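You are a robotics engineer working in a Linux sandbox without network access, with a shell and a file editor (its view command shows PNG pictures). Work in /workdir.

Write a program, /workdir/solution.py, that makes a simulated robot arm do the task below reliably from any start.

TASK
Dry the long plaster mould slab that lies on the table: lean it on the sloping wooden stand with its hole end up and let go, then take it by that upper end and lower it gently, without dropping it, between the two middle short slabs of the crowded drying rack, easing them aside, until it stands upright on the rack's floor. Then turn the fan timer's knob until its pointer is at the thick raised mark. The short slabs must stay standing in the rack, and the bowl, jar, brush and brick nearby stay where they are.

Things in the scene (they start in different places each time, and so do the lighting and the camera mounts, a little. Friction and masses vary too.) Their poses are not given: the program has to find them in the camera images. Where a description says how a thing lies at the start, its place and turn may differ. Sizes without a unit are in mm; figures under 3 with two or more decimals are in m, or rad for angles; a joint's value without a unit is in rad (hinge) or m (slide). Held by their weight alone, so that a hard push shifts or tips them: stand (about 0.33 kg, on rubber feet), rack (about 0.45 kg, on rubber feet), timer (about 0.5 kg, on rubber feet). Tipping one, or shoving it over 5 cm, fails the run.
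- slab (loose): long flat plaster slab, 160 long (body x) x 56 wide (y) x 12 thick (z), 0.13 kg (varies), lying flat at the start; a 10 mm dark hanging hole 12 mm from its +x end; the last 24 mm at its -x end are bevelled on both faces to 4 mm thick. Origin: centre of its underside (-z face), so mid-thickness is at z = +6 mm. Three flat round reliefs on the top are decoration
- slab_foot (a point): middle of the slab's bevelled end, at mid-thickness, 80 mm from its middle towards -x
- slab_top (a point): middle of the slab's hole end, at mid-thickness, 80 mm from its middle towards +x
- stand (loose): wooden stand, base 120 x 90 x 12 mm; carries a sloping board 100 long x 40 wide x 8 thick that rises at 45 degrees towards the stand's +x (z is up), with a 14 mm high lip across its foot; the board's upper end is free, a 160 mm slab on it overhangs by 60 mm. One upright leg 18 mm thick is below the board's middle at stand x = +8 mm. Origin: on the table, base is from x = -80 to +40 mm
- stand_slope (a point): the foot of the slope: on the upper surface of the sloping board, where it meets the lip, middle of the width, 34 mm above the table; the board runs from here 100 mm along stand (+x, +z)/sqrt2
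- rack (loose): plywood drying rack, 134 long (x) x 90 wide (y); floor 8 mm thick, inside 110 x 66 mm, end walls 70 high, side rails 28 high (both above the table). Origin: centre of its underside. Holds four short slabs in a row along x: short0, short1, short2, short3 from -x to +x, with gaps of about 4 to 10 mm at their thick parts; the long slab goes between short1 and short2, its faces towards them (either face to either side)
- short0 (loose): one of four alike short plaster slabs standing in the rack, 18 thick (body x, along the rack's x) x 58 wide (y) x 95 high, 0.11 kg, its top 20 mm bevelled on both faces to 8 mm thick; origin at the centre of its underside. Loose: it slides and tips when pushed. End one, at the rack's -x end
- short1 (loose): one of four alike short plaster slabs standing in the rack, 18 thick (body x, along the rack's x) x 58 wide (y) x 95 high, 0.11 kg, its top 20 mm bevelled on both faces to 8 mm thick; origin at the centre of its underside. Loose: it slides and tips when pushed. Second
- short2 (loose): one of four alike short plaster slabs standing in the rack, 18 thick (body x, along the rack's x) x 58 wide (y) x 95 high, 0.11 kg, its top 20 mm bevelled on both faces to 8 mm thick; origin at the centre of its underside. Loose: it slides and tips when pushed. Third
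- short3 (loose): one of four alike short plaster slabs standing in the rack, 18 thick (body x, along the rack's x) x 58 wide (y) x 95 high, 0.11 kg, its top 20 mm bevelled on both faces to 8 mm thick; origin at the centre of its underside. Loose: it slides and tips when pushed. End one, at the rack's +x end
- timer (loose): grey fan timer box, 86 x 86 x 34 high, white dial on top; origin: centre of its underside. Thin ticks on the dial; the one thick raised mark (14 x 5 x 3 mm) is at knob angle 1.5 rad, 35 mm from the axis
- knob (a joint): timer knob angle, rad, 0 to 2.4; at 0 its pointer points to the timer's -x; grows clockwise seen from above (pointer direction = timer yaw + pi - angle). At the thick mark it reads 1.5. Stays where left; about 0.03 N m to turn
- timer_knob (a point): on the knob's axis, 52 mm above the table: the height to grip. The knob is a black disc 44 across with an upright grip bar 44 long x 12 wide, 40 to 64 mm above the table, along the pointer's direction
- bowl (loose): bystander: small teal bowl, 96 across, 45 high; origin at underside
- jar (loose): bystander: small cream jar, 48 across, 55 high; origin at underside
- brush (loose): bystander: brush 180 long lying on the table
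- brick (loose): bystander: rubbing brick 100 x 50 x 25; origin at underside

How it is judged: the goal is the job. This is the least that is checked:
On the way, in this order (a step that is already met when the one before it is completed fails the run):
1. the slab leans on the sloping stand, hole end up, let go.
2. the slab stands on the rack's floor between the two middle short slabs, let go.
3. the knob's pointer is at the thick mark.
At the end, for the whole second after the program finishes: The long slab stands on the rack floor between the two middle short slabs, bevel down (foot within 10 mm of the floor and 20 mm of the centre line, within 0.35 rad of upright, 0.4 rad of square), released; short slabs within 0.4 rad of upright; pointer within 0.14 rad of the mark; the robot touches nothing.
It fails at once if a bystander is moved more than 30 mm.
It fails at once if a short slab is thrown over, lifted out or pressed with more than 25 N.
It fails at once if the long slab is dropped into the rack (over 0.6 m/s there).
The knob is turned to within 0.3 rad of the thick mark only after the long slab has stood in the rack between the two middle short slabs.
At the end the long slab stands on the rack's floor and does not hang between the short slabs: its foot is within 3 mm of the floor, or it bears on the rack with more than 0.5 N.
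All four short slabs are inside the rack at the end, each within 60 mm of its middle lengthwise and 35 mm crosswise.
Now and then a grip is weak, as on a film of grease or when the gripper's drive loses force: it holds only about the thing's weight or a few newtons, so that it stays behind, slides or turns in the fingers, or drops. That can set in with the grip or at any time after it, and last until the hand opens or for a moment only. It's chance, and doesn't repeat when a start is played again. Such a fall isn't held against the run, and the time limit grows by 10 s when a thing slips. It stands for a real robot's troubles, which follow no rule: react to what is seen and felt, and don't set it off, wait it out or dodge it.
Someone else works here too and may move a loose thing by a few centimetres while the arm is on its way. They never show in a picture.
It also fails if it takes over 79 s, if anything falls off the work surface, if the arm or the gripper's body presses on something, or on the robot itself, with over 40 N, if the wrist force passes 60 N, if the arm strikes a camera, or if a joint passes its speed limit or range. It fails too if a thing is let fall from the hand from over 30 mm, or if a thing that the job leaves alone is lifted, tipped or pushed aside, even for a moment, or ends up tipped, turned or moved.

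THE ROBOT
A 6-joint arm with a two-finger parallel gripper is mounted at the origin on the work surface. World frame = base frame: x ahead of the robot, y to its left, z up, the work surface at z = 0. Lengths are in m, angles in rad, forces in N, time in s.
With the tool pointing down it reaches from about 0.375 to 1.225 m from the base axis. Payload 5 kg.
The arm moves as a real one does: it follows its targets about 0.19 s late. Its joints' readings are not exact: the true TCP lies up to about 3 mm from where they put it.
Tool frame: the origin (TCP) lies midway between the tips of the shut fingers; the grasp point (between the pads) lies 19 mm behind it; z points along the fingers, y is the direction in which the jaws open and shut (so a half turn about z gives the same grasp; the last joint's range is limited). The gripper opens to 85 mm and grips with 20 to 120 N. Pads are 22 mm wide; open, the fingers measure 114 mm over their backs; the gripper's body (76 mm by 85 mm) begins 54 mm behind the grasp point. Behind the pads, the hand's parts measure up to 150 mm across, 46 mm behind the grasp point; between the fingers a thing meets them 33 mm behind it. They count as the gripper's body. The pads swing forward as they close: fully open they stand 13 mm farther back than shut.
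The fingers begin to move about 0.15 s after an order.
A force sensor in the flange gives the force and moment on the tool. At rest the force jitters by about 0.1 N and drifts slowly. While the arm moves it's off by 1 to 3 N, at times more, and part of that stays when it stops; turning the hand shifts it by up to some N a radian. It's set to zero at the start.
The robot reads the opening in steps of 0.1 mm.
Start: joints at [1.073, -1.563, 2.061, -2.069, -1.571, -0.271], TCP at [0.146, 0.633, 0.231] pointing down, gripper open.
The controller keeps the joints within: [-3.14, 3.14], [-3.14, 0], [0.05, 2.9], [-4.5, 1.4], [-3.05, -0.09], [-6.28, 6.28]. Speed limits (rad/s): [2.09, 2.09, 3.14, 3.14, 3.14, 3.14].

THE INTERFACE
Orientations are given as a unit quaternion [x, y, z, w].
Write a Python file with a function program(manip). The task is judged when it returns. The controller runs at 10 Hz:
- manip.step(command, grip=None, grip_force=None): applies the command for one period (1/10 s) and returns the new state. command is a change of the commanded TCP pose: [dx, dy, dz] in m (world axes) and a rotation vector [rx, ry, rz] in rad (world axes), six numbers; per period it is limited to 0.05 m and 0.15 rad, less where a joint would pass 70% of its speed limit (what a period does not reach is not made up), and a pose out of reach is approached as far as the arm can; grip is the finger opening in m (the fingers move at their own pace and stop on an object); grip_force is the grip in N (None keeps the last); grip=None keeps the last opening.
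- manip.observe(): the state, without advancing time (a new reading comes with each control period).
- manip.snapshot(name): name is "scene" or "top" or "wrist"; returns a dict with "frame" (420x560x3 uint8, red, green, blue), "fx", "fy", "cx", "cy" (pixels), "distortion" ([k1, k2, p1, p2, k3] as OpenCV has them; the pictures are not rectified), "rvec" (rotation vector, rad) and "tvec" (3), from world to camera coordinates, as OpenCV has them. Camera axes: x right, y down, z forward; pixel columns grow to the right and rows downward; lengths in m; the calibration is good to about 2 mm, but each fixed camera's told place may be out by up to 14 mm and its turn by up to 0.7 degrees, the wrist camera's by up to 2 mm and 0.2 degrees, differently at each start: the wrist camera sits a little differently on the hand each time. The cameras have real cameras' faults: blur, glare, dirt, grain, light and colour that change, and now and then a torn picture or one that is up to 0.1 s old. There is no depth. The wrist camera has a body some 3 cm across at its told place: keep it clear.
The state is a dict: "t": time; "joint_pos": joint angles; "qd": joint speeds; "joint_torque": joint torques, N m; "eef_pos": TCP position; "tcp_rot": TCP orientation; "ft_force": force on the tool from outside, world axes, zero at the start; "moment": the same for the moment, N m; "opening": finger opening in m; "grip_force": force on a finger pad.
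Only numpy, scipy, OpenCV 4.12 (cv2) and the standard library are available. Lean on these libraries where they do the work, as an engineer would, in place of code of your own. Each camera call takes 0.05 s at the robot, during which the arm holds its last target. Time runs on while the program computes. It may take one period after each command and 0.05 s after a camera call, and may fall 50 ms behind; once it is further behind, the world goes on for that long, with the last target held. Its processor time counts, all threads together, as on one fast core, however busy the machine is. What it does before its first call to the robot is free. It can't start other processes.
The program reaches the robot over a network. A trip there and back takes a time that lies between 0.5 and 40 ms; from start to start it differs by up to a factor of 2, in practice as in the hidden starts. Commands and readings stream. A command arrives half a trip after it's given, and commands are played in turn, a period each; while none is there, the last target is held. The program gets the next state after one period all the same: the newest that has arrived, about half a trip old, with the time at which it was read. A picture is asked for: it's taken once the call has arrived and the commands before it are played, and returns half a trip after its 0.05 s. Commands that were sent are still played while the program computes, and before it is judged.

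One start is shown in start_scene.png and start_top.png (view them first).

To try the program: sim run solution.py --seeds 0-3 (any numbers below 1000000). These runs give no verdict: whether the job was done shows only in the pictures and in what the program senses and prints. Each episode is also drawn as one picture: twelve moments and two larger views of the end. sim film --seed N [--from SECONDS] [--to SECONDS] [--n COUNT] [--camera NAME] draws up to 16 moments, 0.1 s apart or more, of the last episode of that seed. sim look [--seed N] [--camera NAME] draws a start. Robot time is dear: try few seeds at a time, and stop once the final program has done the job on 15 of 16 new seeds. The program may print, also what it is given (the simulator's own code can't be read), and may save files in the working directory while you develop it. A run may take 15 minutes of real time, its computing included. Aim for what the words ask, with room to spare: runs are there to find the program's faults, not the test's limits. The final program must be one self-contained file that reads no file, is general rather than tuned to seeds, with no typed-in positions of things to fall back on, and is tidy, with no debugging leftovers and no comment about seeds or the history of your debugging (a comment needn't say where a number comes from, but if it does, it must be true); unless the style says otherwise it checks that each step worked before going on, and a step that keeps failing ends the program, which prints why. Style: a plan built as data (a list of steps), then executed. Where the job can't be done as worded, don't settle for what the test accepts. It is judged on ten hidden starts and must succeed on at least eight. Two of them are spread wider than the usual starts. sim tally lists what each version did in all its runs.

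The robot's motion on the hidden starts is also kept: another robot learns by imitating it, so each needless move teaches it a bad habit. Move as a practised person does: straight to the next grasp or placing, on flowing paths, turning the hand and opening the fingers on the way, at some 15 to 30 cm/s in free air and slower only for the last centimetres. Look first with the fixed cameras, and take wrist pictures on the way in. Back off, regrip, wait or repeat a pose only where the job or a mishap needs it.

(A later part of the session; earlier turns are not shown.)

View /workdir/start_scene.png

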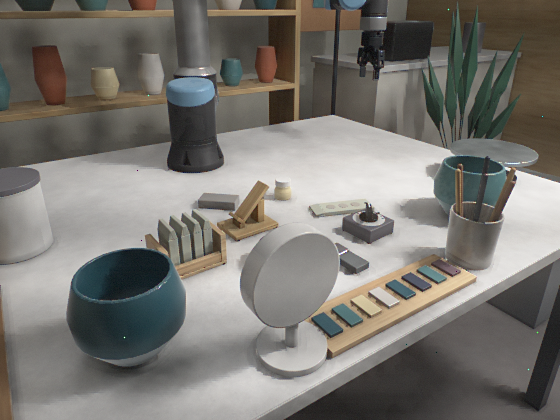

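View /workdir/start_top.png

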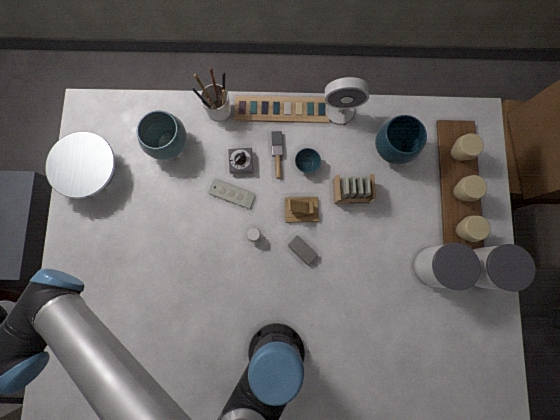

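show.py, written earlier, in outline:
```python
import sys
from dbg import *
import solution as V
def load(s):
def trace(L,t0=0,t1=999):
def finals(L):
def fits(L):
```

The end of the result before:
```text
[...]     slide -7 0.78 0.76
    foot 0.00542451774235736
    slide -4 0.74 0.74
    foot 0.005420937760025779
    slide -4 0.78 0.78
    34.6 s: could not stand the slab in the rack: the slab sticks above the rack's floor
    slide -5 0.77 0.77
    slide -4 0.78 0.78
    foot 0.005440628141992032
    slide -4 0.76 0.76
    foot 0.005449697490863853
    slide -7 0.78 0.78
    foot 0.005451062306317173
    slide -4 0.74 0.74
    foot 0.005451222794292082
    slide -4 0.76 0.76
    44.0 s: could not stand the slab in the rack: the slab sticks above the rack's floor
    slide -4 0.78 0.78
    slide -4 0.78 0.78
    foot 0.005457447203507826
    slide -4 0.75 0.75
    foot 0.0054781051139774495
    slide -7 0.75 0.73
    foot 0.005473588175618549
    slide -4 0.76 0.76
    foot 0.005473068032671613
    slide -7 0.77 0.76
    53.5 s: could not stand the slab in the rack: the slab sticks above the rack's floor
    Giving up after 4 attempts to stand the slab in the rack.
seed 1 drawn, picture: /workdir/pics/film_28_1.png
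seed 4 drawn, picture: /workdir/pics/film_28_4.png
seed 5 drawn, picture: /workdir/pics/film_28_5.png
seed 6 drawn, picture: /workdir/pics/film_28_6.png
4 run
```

```bash
cd /workdir; python3 show.py 6 "range(3,22)" | head -22; python3 -c "
from show import *; trace(load(6),12.5,14.5); trace(load(6),16,21);print(); trace(load(5),13.3,17.5);print(); trace(load(5),7.5,10)" | cut -c1-110; sim film --seed 5 --from 13.4 --to 18 --n 12
```

View /workdir/pics/a.png

```text
 3  2.41 z152 SLAB 0.62 n54 [480.3 166.8   3.1] 1.410
 4  2.68 z139 SLAB 0.68 n85 [495.5 166.8   3.3] 1.648
 5  2.95 z128 SLAB 0.62 n169 [482.8 168.8   0.7] 1.426
 6  3.32 z107 SLAB 0.64 n196 [481.4 171.6   7.3] 1.432
 7  3.59 z 81 SLAB 0.54 n169 [481.5 172.    8.1] 1.445
 8  3.76 z 64 SLAB 0.54 n169 [481.4 171.9   7.8] 1.445
 9  3.92 z 50 SLAB 0.51 n169 [481.3 171.9   8.5] 1.446
10  4.10 z 40 SLAB 0.63 n169 [481.  169.    5.7] 1.444
11  4.27 z 35 SLAB 0.62 n166 [480.9 168.9   6.1] 1.443
12  6.74 z142 SLAB 0.68 n125 [520.7  81.3 138.7] 1.461 | STAND 0.79 n52 [600.8   7.   -0.1] 1.450
13  6.91 z148 SLAB 0.68 n121 [526.6  54.4 148. ] 1.464 | STAND 0.78 n90 [604.4   4.7  -6.9] 1.447
14  7.08 z150 SLAB 0.68 n121 [525.6  36.9 151.2] 1.462 | STAND 0.77 n118 [604.2   5.2  -6.5] 1.446
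15 10.25 z106 SLAB 0.73 n142 [604.1  15.3  91. ] 1.455
16 12.22 z178 STAND 0.78 n217 [601.4   7.6  -3.9] 1.458 | SLAB 0.65 n125 [604.6  16.5  92.9] 1.466
17 12.48 z168 STAND 0.76 n228 [600.8   7.8  -3.5] 1.452 | SLAB 0.73 n126 [604.2  16.7  92.9] 1.461
18 16.16 z273 RACK 0.86 n217 [ 481.6 -299.9   -2.4] 1.793 | SHORT 0.61 n129 [ 484.5 -311.8    5.6] 1.793 | SHORT 0.64 n82 [ 479.  -286.2    5.6] 1.793
19 16.43 z264 RACK 0.85 n211 [ 482.1 -299.5   -2. ] 1.789 | SHORT 0.57 n93 [ 486.1 -312.9    6. ] 1.789 | SHORT 0.73 n75 [ 480.1 -286.2    6. ] 1.789
24 25.57 z273 RACK 0.83 n214 [ 482.4 -299.5   -2. ] 1.787 | SHORT 0.61 n112 [ 486.6 -314.6    6. ] 1.787 | SHORT 0.69 n79 [ 479.9 -284.6    6. ] 1.787
25 25.84 z263 RACK 0.83 n211 [ 482.8 -299.5   -1.7] 1.787 | SHORT 0.72 n116 [ 486.6 -314.6    6.3] 1.787 | SHORT 0.73 n78 [ 479.9 -284.6    6.3] 1.787
30 34.99 z273 RACK 0.84 n212 [ 482.  -299.6   -2. ] 1.787 | SHORT 0.73 n116 [ 486.6 -314.9    6. ] 1.787 | SHORT 0.69 n80 [ 479.9 -284.7    6. ] 1.787
31 35.26 z263 RACK 0.84 n211 [ 482.3 -299.6   -1.8] 1.787 | SHORT 0.75 n120 [ 486.7 -315.     6.2] 1.787 | SHORT 0.72 n81 [ 479.7 -285.1    6.2] 1.787
36 44.41 z273 RACK 0.84 n213 [ 482.3 -299.5   -1.8] 1.787 | SHORT 0.72 n116 [ 486.8 -315.4    6.2] 1.787 | SHORT 0.69 n80 [ 480.  -284.9    6.2] 1.787
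12.58 [612.   85.3 164.1] F [-3.9 -3.   0.2] op 37.9 gf 0 v 6 take_end/move/advance
12.68 [611.7  82.5 160.5] F [-4.9 -2.8  0.2] op 37.9 gf 0 v 7 take_end/move/advance
12.78 [611.2  78.8 156.2] F [-4.7 -2.7  0.9] op 37.9 gf 0 v 7 take_end/move/advance
12.88 [610.7  74.6 151.5] F [-5.3 -2.1  0.9] op 37.9 gf 0 v 7 take_end/move/advance
12.98 [610.2  70.1 146.8] F [-4.4 -2.8 -0.1] op 37.9 gf 0 v 7 take_end/move/advance
13.08 [609.7  65.5 142.1] F [-3.1 -3.3 -0.2] op 37.9 gf 0 v 7 take_end/move/advance
13.18 [609.2  60.9 137.4] F [-3.8 -2.2 -0.1] op 37.9 gf 0 v 4 take_end/settle
13.28 [608.7  57.  133.4] F [-4.1 -3.8 -0.2] op 37.9 gf 0 v 2 take_end/settle
13.38 [608.3  54.1 130.5] F [-4.3 -2.9 -0.2] op 37.9 gf 0 v 0 take_end/settle
13.48 [608.1  52.7 129.1] F [-4.5 -2.2  0.1] op 37.9 gf 0 v 0 take_end/settle
13.58 [608.1  52.2 128.6] F [-4.3 -2.8  0.4] op 37.9 gf 0 v 0 take_end/close
13.68 [608.1  52.  128.4] F [-4.2 -3.4  0.2] op 34.5 gf 0 v 0 take_end/close
13.78 [608.1  51.9 128.3] F [-4.3 -3.2  0.3] op 19.6 gf 0 v 0 take_end/close
13.88 [608.4  51.7 128.7] F [-5.4 -6.3  6.2] op 11.5 gf 30 v 0 take_end/close
13.98 [608.3  51.7 128.7] F [-5.4 -5.7  6.2] op 11.5 gf 30 v 0 take_end/close
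14.08 [608.3  51.8 128.8] F [-5.1 -6.5  4.2] op 11.5 gf 30 v 4 take_end/move/advance
14.18 [608.2  52.9 129.9] F [-4.1 -4.6 -0.6] op 11.5 gf 29 v 8 take_end/move/advance
14.28 [608.4  55.7 133.8] F [-4.7 -3.1 -1.4] op 11.5 gf 29 v 13 take_end/move/advance
14.38 [608.9  60.5 141.1] F [-5.4 -3.6 -1.9] op 11.5 gf 29 v 19 take_end/move/advance
14.48 [609.6  65.7 153.7] F [-3.4 -2.2 -2.2] op 11.5 gf 29 v 27 take_end/move/advance
16.08 [ 489.4 -273.7  272.7] F [-4.8 -3.5  0.9] op 11.5 gf 29 v 10 insert/close_in/move/advance
16.26 [ 480.8 -296.7  271.2] F [-3.3 -4.2 -0.9] op 11.5 gf 29 v 8 insert/close_in/move/advance
16.36 [ 479.5 -300.5  267.6] F [-4.5 -3.1 -0.3] op 11.5 gf 29 v 8 insert/close_in/move/advance
16.52 [ 479.5 -300.9  258.3] F [-4.  -2.8 -0.2] op 11.5 gf 29 v 6 insert/move/advance
16.62 [ 480.1 -300.4  253.7] F [-3.4 -3.9 -1.3] op 11.5 gf 29 v 5 insert/move/advance
16.73 [ 480.8 -299.8  248.8] F [-4.  -3.6 -1. ] op 11.5 gf 29 v 3 insert/move/advance
16.82 [ 481.2 -299.6  244.7] F [-4.3 -2.3 -0.8] op 11.5 gf 29 v 4 insert/touch_down
16.93 [ 481.6 -299.6  240.7] F [-4.  -2.9  0.4] op 11.8 gf 11 v 6 insert/touch_down
17.02 [ 481.8 -299.7  236. ] F [-4.5 -4.1 -1. ] op 11.2 gf 37 v 7 insert/touch_down
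17.12 [ 481.9 -299.8  230.2] F [-3.8 -2.6 -0.5] op 11.2 gf 37 v 7 insert/touch_down
17.23 [ 481.9 -299.8  223.6] F [-5.1 -2.7 -0.6] op 11.2 gf 37 v 7 insert/touch_down
17.32 [ 481.9 -299.8  216.8] F [-5.2 -2.  -1.6] op 11.2 gf 37 v 7 insert/touch_down
17.43 [ 481.9 -299.8  209.8] F [-4.5 -1.8 -1. ] op 11.2 gf 37 v 7 insert/touch_down
17.52 [ 481.9 -299.8  202.9] F [-3.4 -3.1 -1. ] op 11.2 gf 37 v 7 insert/touch_down
17.62 [ 481.9 -299.8  195.9] F [-4.6 -2.2 -1.5] op 11.2 gf 37 v 7 insert/touch_down
17.73 [ 481.9 -299.8  188.9] F [-3.8 -2.5 -0.6] op 11.2 gf 37 v 6 insert/touch_down
17.82 [ 481.9 -299.8  182.4] F [-4.  -2.8 -1.1] op 11.2 gf 37 v 4 insert/touch_down
17.93 [ 481.9 -299.8  176.8] F [-4.1 -3.7 -0.4] op 11.2 gf 37 v 3 insert/touch_down
18.02 [ 481.8 -299.7  172.7] F [-4.7 -2.8 -1.3] op 11.2 gf 37 v 2 insert/touch_down
18.12 [ 481.8 -299.7  169.7] F [-3.8 -2.8 -0.7] op 11.2 gf 37 v 2 insert/touch_down
18.23 [ 481.9 -299.7  167.6] F [-4.4 -2.6 -0.7] op 11.2 gf 37 v 2 insert/touch_down
18.32 [ 481.9 -299.8  165.8] F [-4.7 -2.7 -0.4] op 11.2 gf 37 v 2 insert/touch_down
18.43 [ 481.9 -299.8  164.1] F [-4.2 -2.1 -0.5] op 11.2 gf 37 v 2 insert/touch_down
18.52 [ 481.9 -299.8  162.5] F [-3.9 -1.9 -0.1] op 11.2 gf 37 v 2 insert/touch_down
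18.62 [ 481.9 -299.8  160.9] F [-4.1 -2.5 -0.6] op 11.2 gf 37 v 2 insert/touch_down
18.73 [ 481.9 -299.8  159.3] F [-4.1 -2.7 -0.3] op 11.2 gf 37 v 2 insert/touch_down
18.82 [ 481.9 -299.8  157.7] F [-4.4 -2.5 -0.7] op 11.2 gf 37 v 2 insert/touch_down
18.93 [ 481.9 -299.8  156.1] F [-4.6 -2.5 -0.3] op 11.2 gf 37 v 2 insert/touch_down
19.02 [ 481.9 -299.8  154.5] F [-4.5 -2.3 -0.4] op 11.2 gf 37 v 2 insert/touch_down
19.12 [ 481.9 -299.8  152.9] F [-4.4 -2.7 -0.1] op 11.2 gf 37 v 2 insert/touch_down
19.23 [ 481.9 -299.8  151.3] F [-4.3 -2.4 -0.9] op 11.2 gf 37 v 2 insert/touch_down
19.32 [ 481.9 -299.8  149.7] F [-3.8 -2.4 -0.3] op 11.2 gf 37 v 2 insert/touch_down
19.43 [ 481.9 -299.8  148.1] F [-3.9 -2.9  0.1] op 11.2 gf 37 v 2 insert/touch_down
19.52 [ 481.9 -299.8  146.5] F [-4.5 -2.5 -0.1] op 11.2 gf 37 v 1 insert/touch_down
19.62 [ 481.9 -299.8  145. ] F [-3.8 -2.6  0. ] op 11.2 gf 37 v 1 insert/touch_down
19.73 [ 481.9 -299.8  143.5] F [-4.1 -2.5 -0.1] op 11.2 gf 37 v 1 insert/touch_down
19.82 [ 482.2 -300.2  142.9] F [-7.  -1.3 16.6] op 11.2 gf 39 v 1 insert/touch_down
19.99 [ 482.8 -301.   142.7] F [-10.2   1.   29.7] op 11.2 gf 42 v 4 insert/move/advance
20.09 [ 482.4 -300.5  143.1] F [-6.7 -0.2  7. ] op 11.2 gf 38 v 1 insert/move/advance
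20.19 [ 482.1 -300.1  143.7] F [-4.  -2.5 -0.8] op 11.2 gf 37 v 2 insert/move/advance
20.29 [ 482.  -300.1  145.1] F [-4.5 -3.  -0.5] op 11.2 gf 37 v 1 insert/touch_down
20.39 [ 481.6 -300.2  146.3] F [-4.7 -2.3 -0.9] op 11.2 gf 37 v 1 insert/touch_down
20.49 [ 480.7 -300.3  146.6] F [-4.3 -2.2 -0.2] op 11.2 gf 37 v 2 insert/touch_down
20.59 [ 479.6 -300.4  146.1] F [-3.8 -2.7  0. ] op 11.2 gf 37 v 1 insert/touch_down
20.69 [ 478.9 -300.5  144.9] F [-4.1 -2.7 -0.7] op 11.2 gf 37 v 1 insert/touch_down
20.79 [ 478.6 -300.5  143.6] F [-4.2 -2.5 -0.7] op 11.2 gf 37 v 1 insert/touch_down
20.89 [ 478.8 -300.9  142.9] F [-7.2 -1.5 15.3] op 11.2 gf 39 v 1 insert/touch_down

13.32 [554.2 -27.  129.2] F [ 0.6  0.3 -0.9] op 37.9 gf 0 v 0 take_end/settle
13.43 [554.  -27.6 128.6] F [ 0.3  0.1 -0.6] op 37.9 gf 0 v 0 take_end/close
13.53 [554.  -27.8 128.5] F [-0.   0.2 -0.6] op 34.5 gf 0 v 0 take_end/close
13.62 [554.  -27.8 128.4] F [ 0.1 -0.1 -0.6] op 19.6 gf 0 v 0 take_end/close
13.72 [554.1 -27.9 128.6] F [-1.4  0.3  2.7] op 11.5 gf 33 v 0 take_end/close
13.82 [554.1 -27.9 128.6] F [-1.1  0.4  2.6] op 11.5 gf 33 v 0 take_end/close
13.93 [554.  -27.8 128.6] F [-0.7 -1.7 -0. ] op 11.5 gf 33 v 4 take_end/move/advance
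14.03 [554.2 -26.8 129.9] F [-0.1 -0.6 -1.6] op 11.8 gf 7 v 8 take_end/move/advance
14.12 [554.9 -24.1 133.9] F [-1.1  1.1 -2.1] op 11.8 gf 6 v 13 take_end/move/advance
14.22 [556.4 -19.5 141.2] F [ 0.1  1.8 -2.2] op 11.8 gf 6 v 19 take_end/move/advance
14.32 [558.1 -14.5 153.8] F [ 0.6  0.7 -1.8] op 11.8 gf 1 v 27 take_end/move/advance
14.43 [559.5 -11.  173.2] F [ 2.2  1.1 -1.1] op 0.3 gf 0 v 27 insert/move/advance
14.53 [559.8 -12.7 196.4] F [0.  1.7 0.5] op 0.0 gf 0 v 16 recover_slab/release
14.62 [559.  -18.9 216.3] F [1.1 0.7 1.5] op 3.6 gf 0 v 9 recover_slab/release
14.72 [557.4 -26.7 227.8] F [0.7 0.9 1.8] op 18.3 gf 0 v 0 recover_slab/release
14.82 [556.3 -31.8 232.6] F [-0.5 -0.4  0.7] op 33.3 gf 0 v 0 recover_slab/spot_slab/settle
14.93 [555.7 -33.9 234.2] F [-0.  -0.5  0.1] op 48.1 gf 0 v 0 recover_slab/spot_slab/settle
15.08 [555.5 -34.6 234.8] F [-0.5  0.3  0. ] op 71.1 gf 0 v 5 take_end/move/advance
15.18 [556.  -33.2 233.3] F [-1.3 -0.1  0.7] op 70.5 gf 0 v 11 take_end/move/advance
15.28 [557.2 -29.  228.8] F [-1.  -1.2 -0.1] op 56.2 gf 0 v 16 take_end/move/advance
15.38 [559.3 -21.7 221. ] F [ 0.2 -0.4 -1. ] op 40.9 gf 0 v 16 take_end/move/advance
15.48 [561.8 -12.2 211. ] F [-1.   0.2 -0.3] op 37.9 gf 0 v 16 take_end/move/advance
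15.58 [564.6  -2.1 200.1] F [-0.4  0.8 -1.2] op 37.9 gf 0 v 11 take_end/close_in/move/advance
15.68 [566.8   6.3 189.7] F [-0.  -0.2 -1.3] op 37.9 gf 0 v 7 take_end/close_in/move/advance
15.85 [568.   12.1 176.8] F [ 0.7  0.4 -0.7] op 37.9 gf 0 v 7 take_end/close_in/move/advance
15.95 [567.7  11.1 171.9] F [-0.7  0.9 -0.6] op 37.9 gf 0 v 7 take_end/close_in/move/advance
16.11 [565.8   6.4 164.6] F [-0.3  0.6 -0.1] op 37.9 gf 0 v 7 take_end/move/advance
16.21 [564.7   3.2 160.6] F [ 0.4  0.3 -0.2] op 37.9 gf 0 v 7 take_end/move/advance
16.31 [563.3  -0.7 155.9] F [ 0.4  0.1 -0.1] op 37.9 gf 0 v 7 take_end/move/advance
16.41 [561.8  -5.  151.1] F [-0.1 -0.1  0.3] op 37.9 gf 0 v 7 take_end/move/advance
16.51 [560.3  -9.4 146.4] F [0.5 0.7 0.3] op 37.9 gf 0 v 7 take_end/move/advance
16.61 [558.7 -13.9 141.7] F [ 0.8  0.4 -0.9] op 37.9 gf 0 v 7 take_end/move/advance
16.71 [557.2 -18.3 137. ] F [ 0.5  0.6 -0.2] op 37.9 gf 0 v 4 take_end/settle
16.81 [555.8 -22.2 133. ] F [-1.6 -0.5  0.7] op 37.9 gf 0 v 2 take_end/settle
16.91 [554.9 -24.9 130.2] F [ 0.   0.4 -0.4] op 37.9 gf 0 v 0 take_end/settle
17.01 [554.4 -26.3 128.7] F [0.3 0.9 0.6] op 37.9 gf 0 v 0 take_end/settle
17.11 [554.2 -26.8 128.2] F [-0.3  0.3 -0.3] op 37.9 gf 0 v 0 take_end/close
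17.21 [554.2 -27.  128. ] F [-0.2  0.5 -0.4] op 34.5 gf 0 v 0 take_end/close
17.31 [554.2 -27.1 128. ] F [ 0.1  0.4 -0.4] op 19.6 gf 0 v 0 take_end/close
17.41 [554.3 -27.3 128.3] F [-3.  -2.7  6.3] op 11.5 gf 30 v 0 take_end/close

 7.53 [520.2 -47.2 137.5] F [-1.2 -3.6 -0.2] op 54.9 gf 32 v 11 lean/touch_down
 7.62 [531.6 -50.2 133. ] F [-0.3 -4.6 -2.3] op 54.9 gf 32 v 7 lean/touch_down
 7.72 [539.9 -52.6 128. ] F [ 0.5 -3.9 -2.9] op 54.9 gf 32 v 6 lean/touch_down
 7.83 [544.1 -54.1 122.7] F [-0.4 -3.9 -2.6] op 54.9 gf 32 v 4 lean/touch_down
 7.92 [545.8 -54.6 117.9] F [-0.2 -3.7 -1.9] op 54.9 gf 32 v 3 lean/touch_down
 8.03 [546.3 -54.7 114.1] F [ 0.2 -2.4 -1.2] op 54.9 gf 32 v 2 lean/touch_down
 8.12 [546.5 -54.7 111.2] F [-0.5 -3.  -1.7] op 54.9 gf 32 v 1 lean/touch_down
 8.22 [546.6 -54.7 109. ] F [-0.3 -3.4 -1.7] op 54.9 gf 32 v 1 lean/touch_down
 8.32 [546.7 -54.8 107.5] F [-0.4 -3.  -1. ] op 54.9 gf 32 v 1 lean/touch_down
 8.43 [546.7 -54.8 106.3] F [ 0.1 -3.4 -2.1] op 54.9 gf 32 v 1 lean/touch_down
 8.53 [546.7 -54.8 105.3] F [-0.1 -3.2 -1.4] op 54.9 gf 32 v 1 lean/touch_down
 8.62 [546.7 -54.8 104.4] F [-0.2 -2.9 -1.3] op 54.9 gf 32 v 1 lean/touch_down
 8.72 [546.7 -54.8 103.5] F [ 0.3 -3.3 -1.4] op 54.9 gf 32 v 1 lean/touch_down
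 8.82 [546.7 -54.8 102.6] F [-0.7 -3.3 -0.9] op 54.9 gf 32 v 1 lean/touch_down
 8.93 [546.7 -54.8 101.7] F [-0.5 -3.6 -1. ] op 54.9 gf 32 v 1 lean/touch_down
 9.03 [546.7 -54.8 100.8] F [-0.8 -3.3 -1. ] op 54.9 gf 32 v 1 lean/touch_down
 9.12 [546.7 -54.8  99.9] F [-0.4 -2.6 -0.8] op 54.9 gf 32 v 1 lean/touch_down
 9.22 [546.7 -54.8  99. ] F [-0.2 -2.7 -1.3] op 54.9 gf 32 v 1 lean/touch_down
 9.32 [546.7 -54.8  98.1] F [ 0.2 -2.9 -0.2] op 54.9 gf 32 v 1 lean/touch_down
 9.43 [546.8 -54.6  97.3] F [-0.4  2.7  9.1] op 54.9 gf 32 v 1 lean/touch_down
 9.53 [547.  -54.6  96.8] F [-1.1  4.4 15.7] op 54.9 gf 33 v 2 lean/release
 9.62 [546.9 -54.6  97. ] F [-0.3 -3.6  0.6] op 58.5 gf 0 v 0 lean/release
 9.72 [546.8 -54.6  97.4] F [ 0.1 -3.2  0.6] op 72.5 gf 0 v 0 lean/release
 9.82 [546.8 -54.8  97.8] F [-0.5 -2.7  0.3] op 73.9 gf 0 v 6 lean/move/advance
 9.93 [546.2 -56.3  99.5] F [ 0.2 -2.1 -0.3] op 73.9 gf 0 v 11 lean/move/advance
picture: /workdir/pics/part_1_5.png
```

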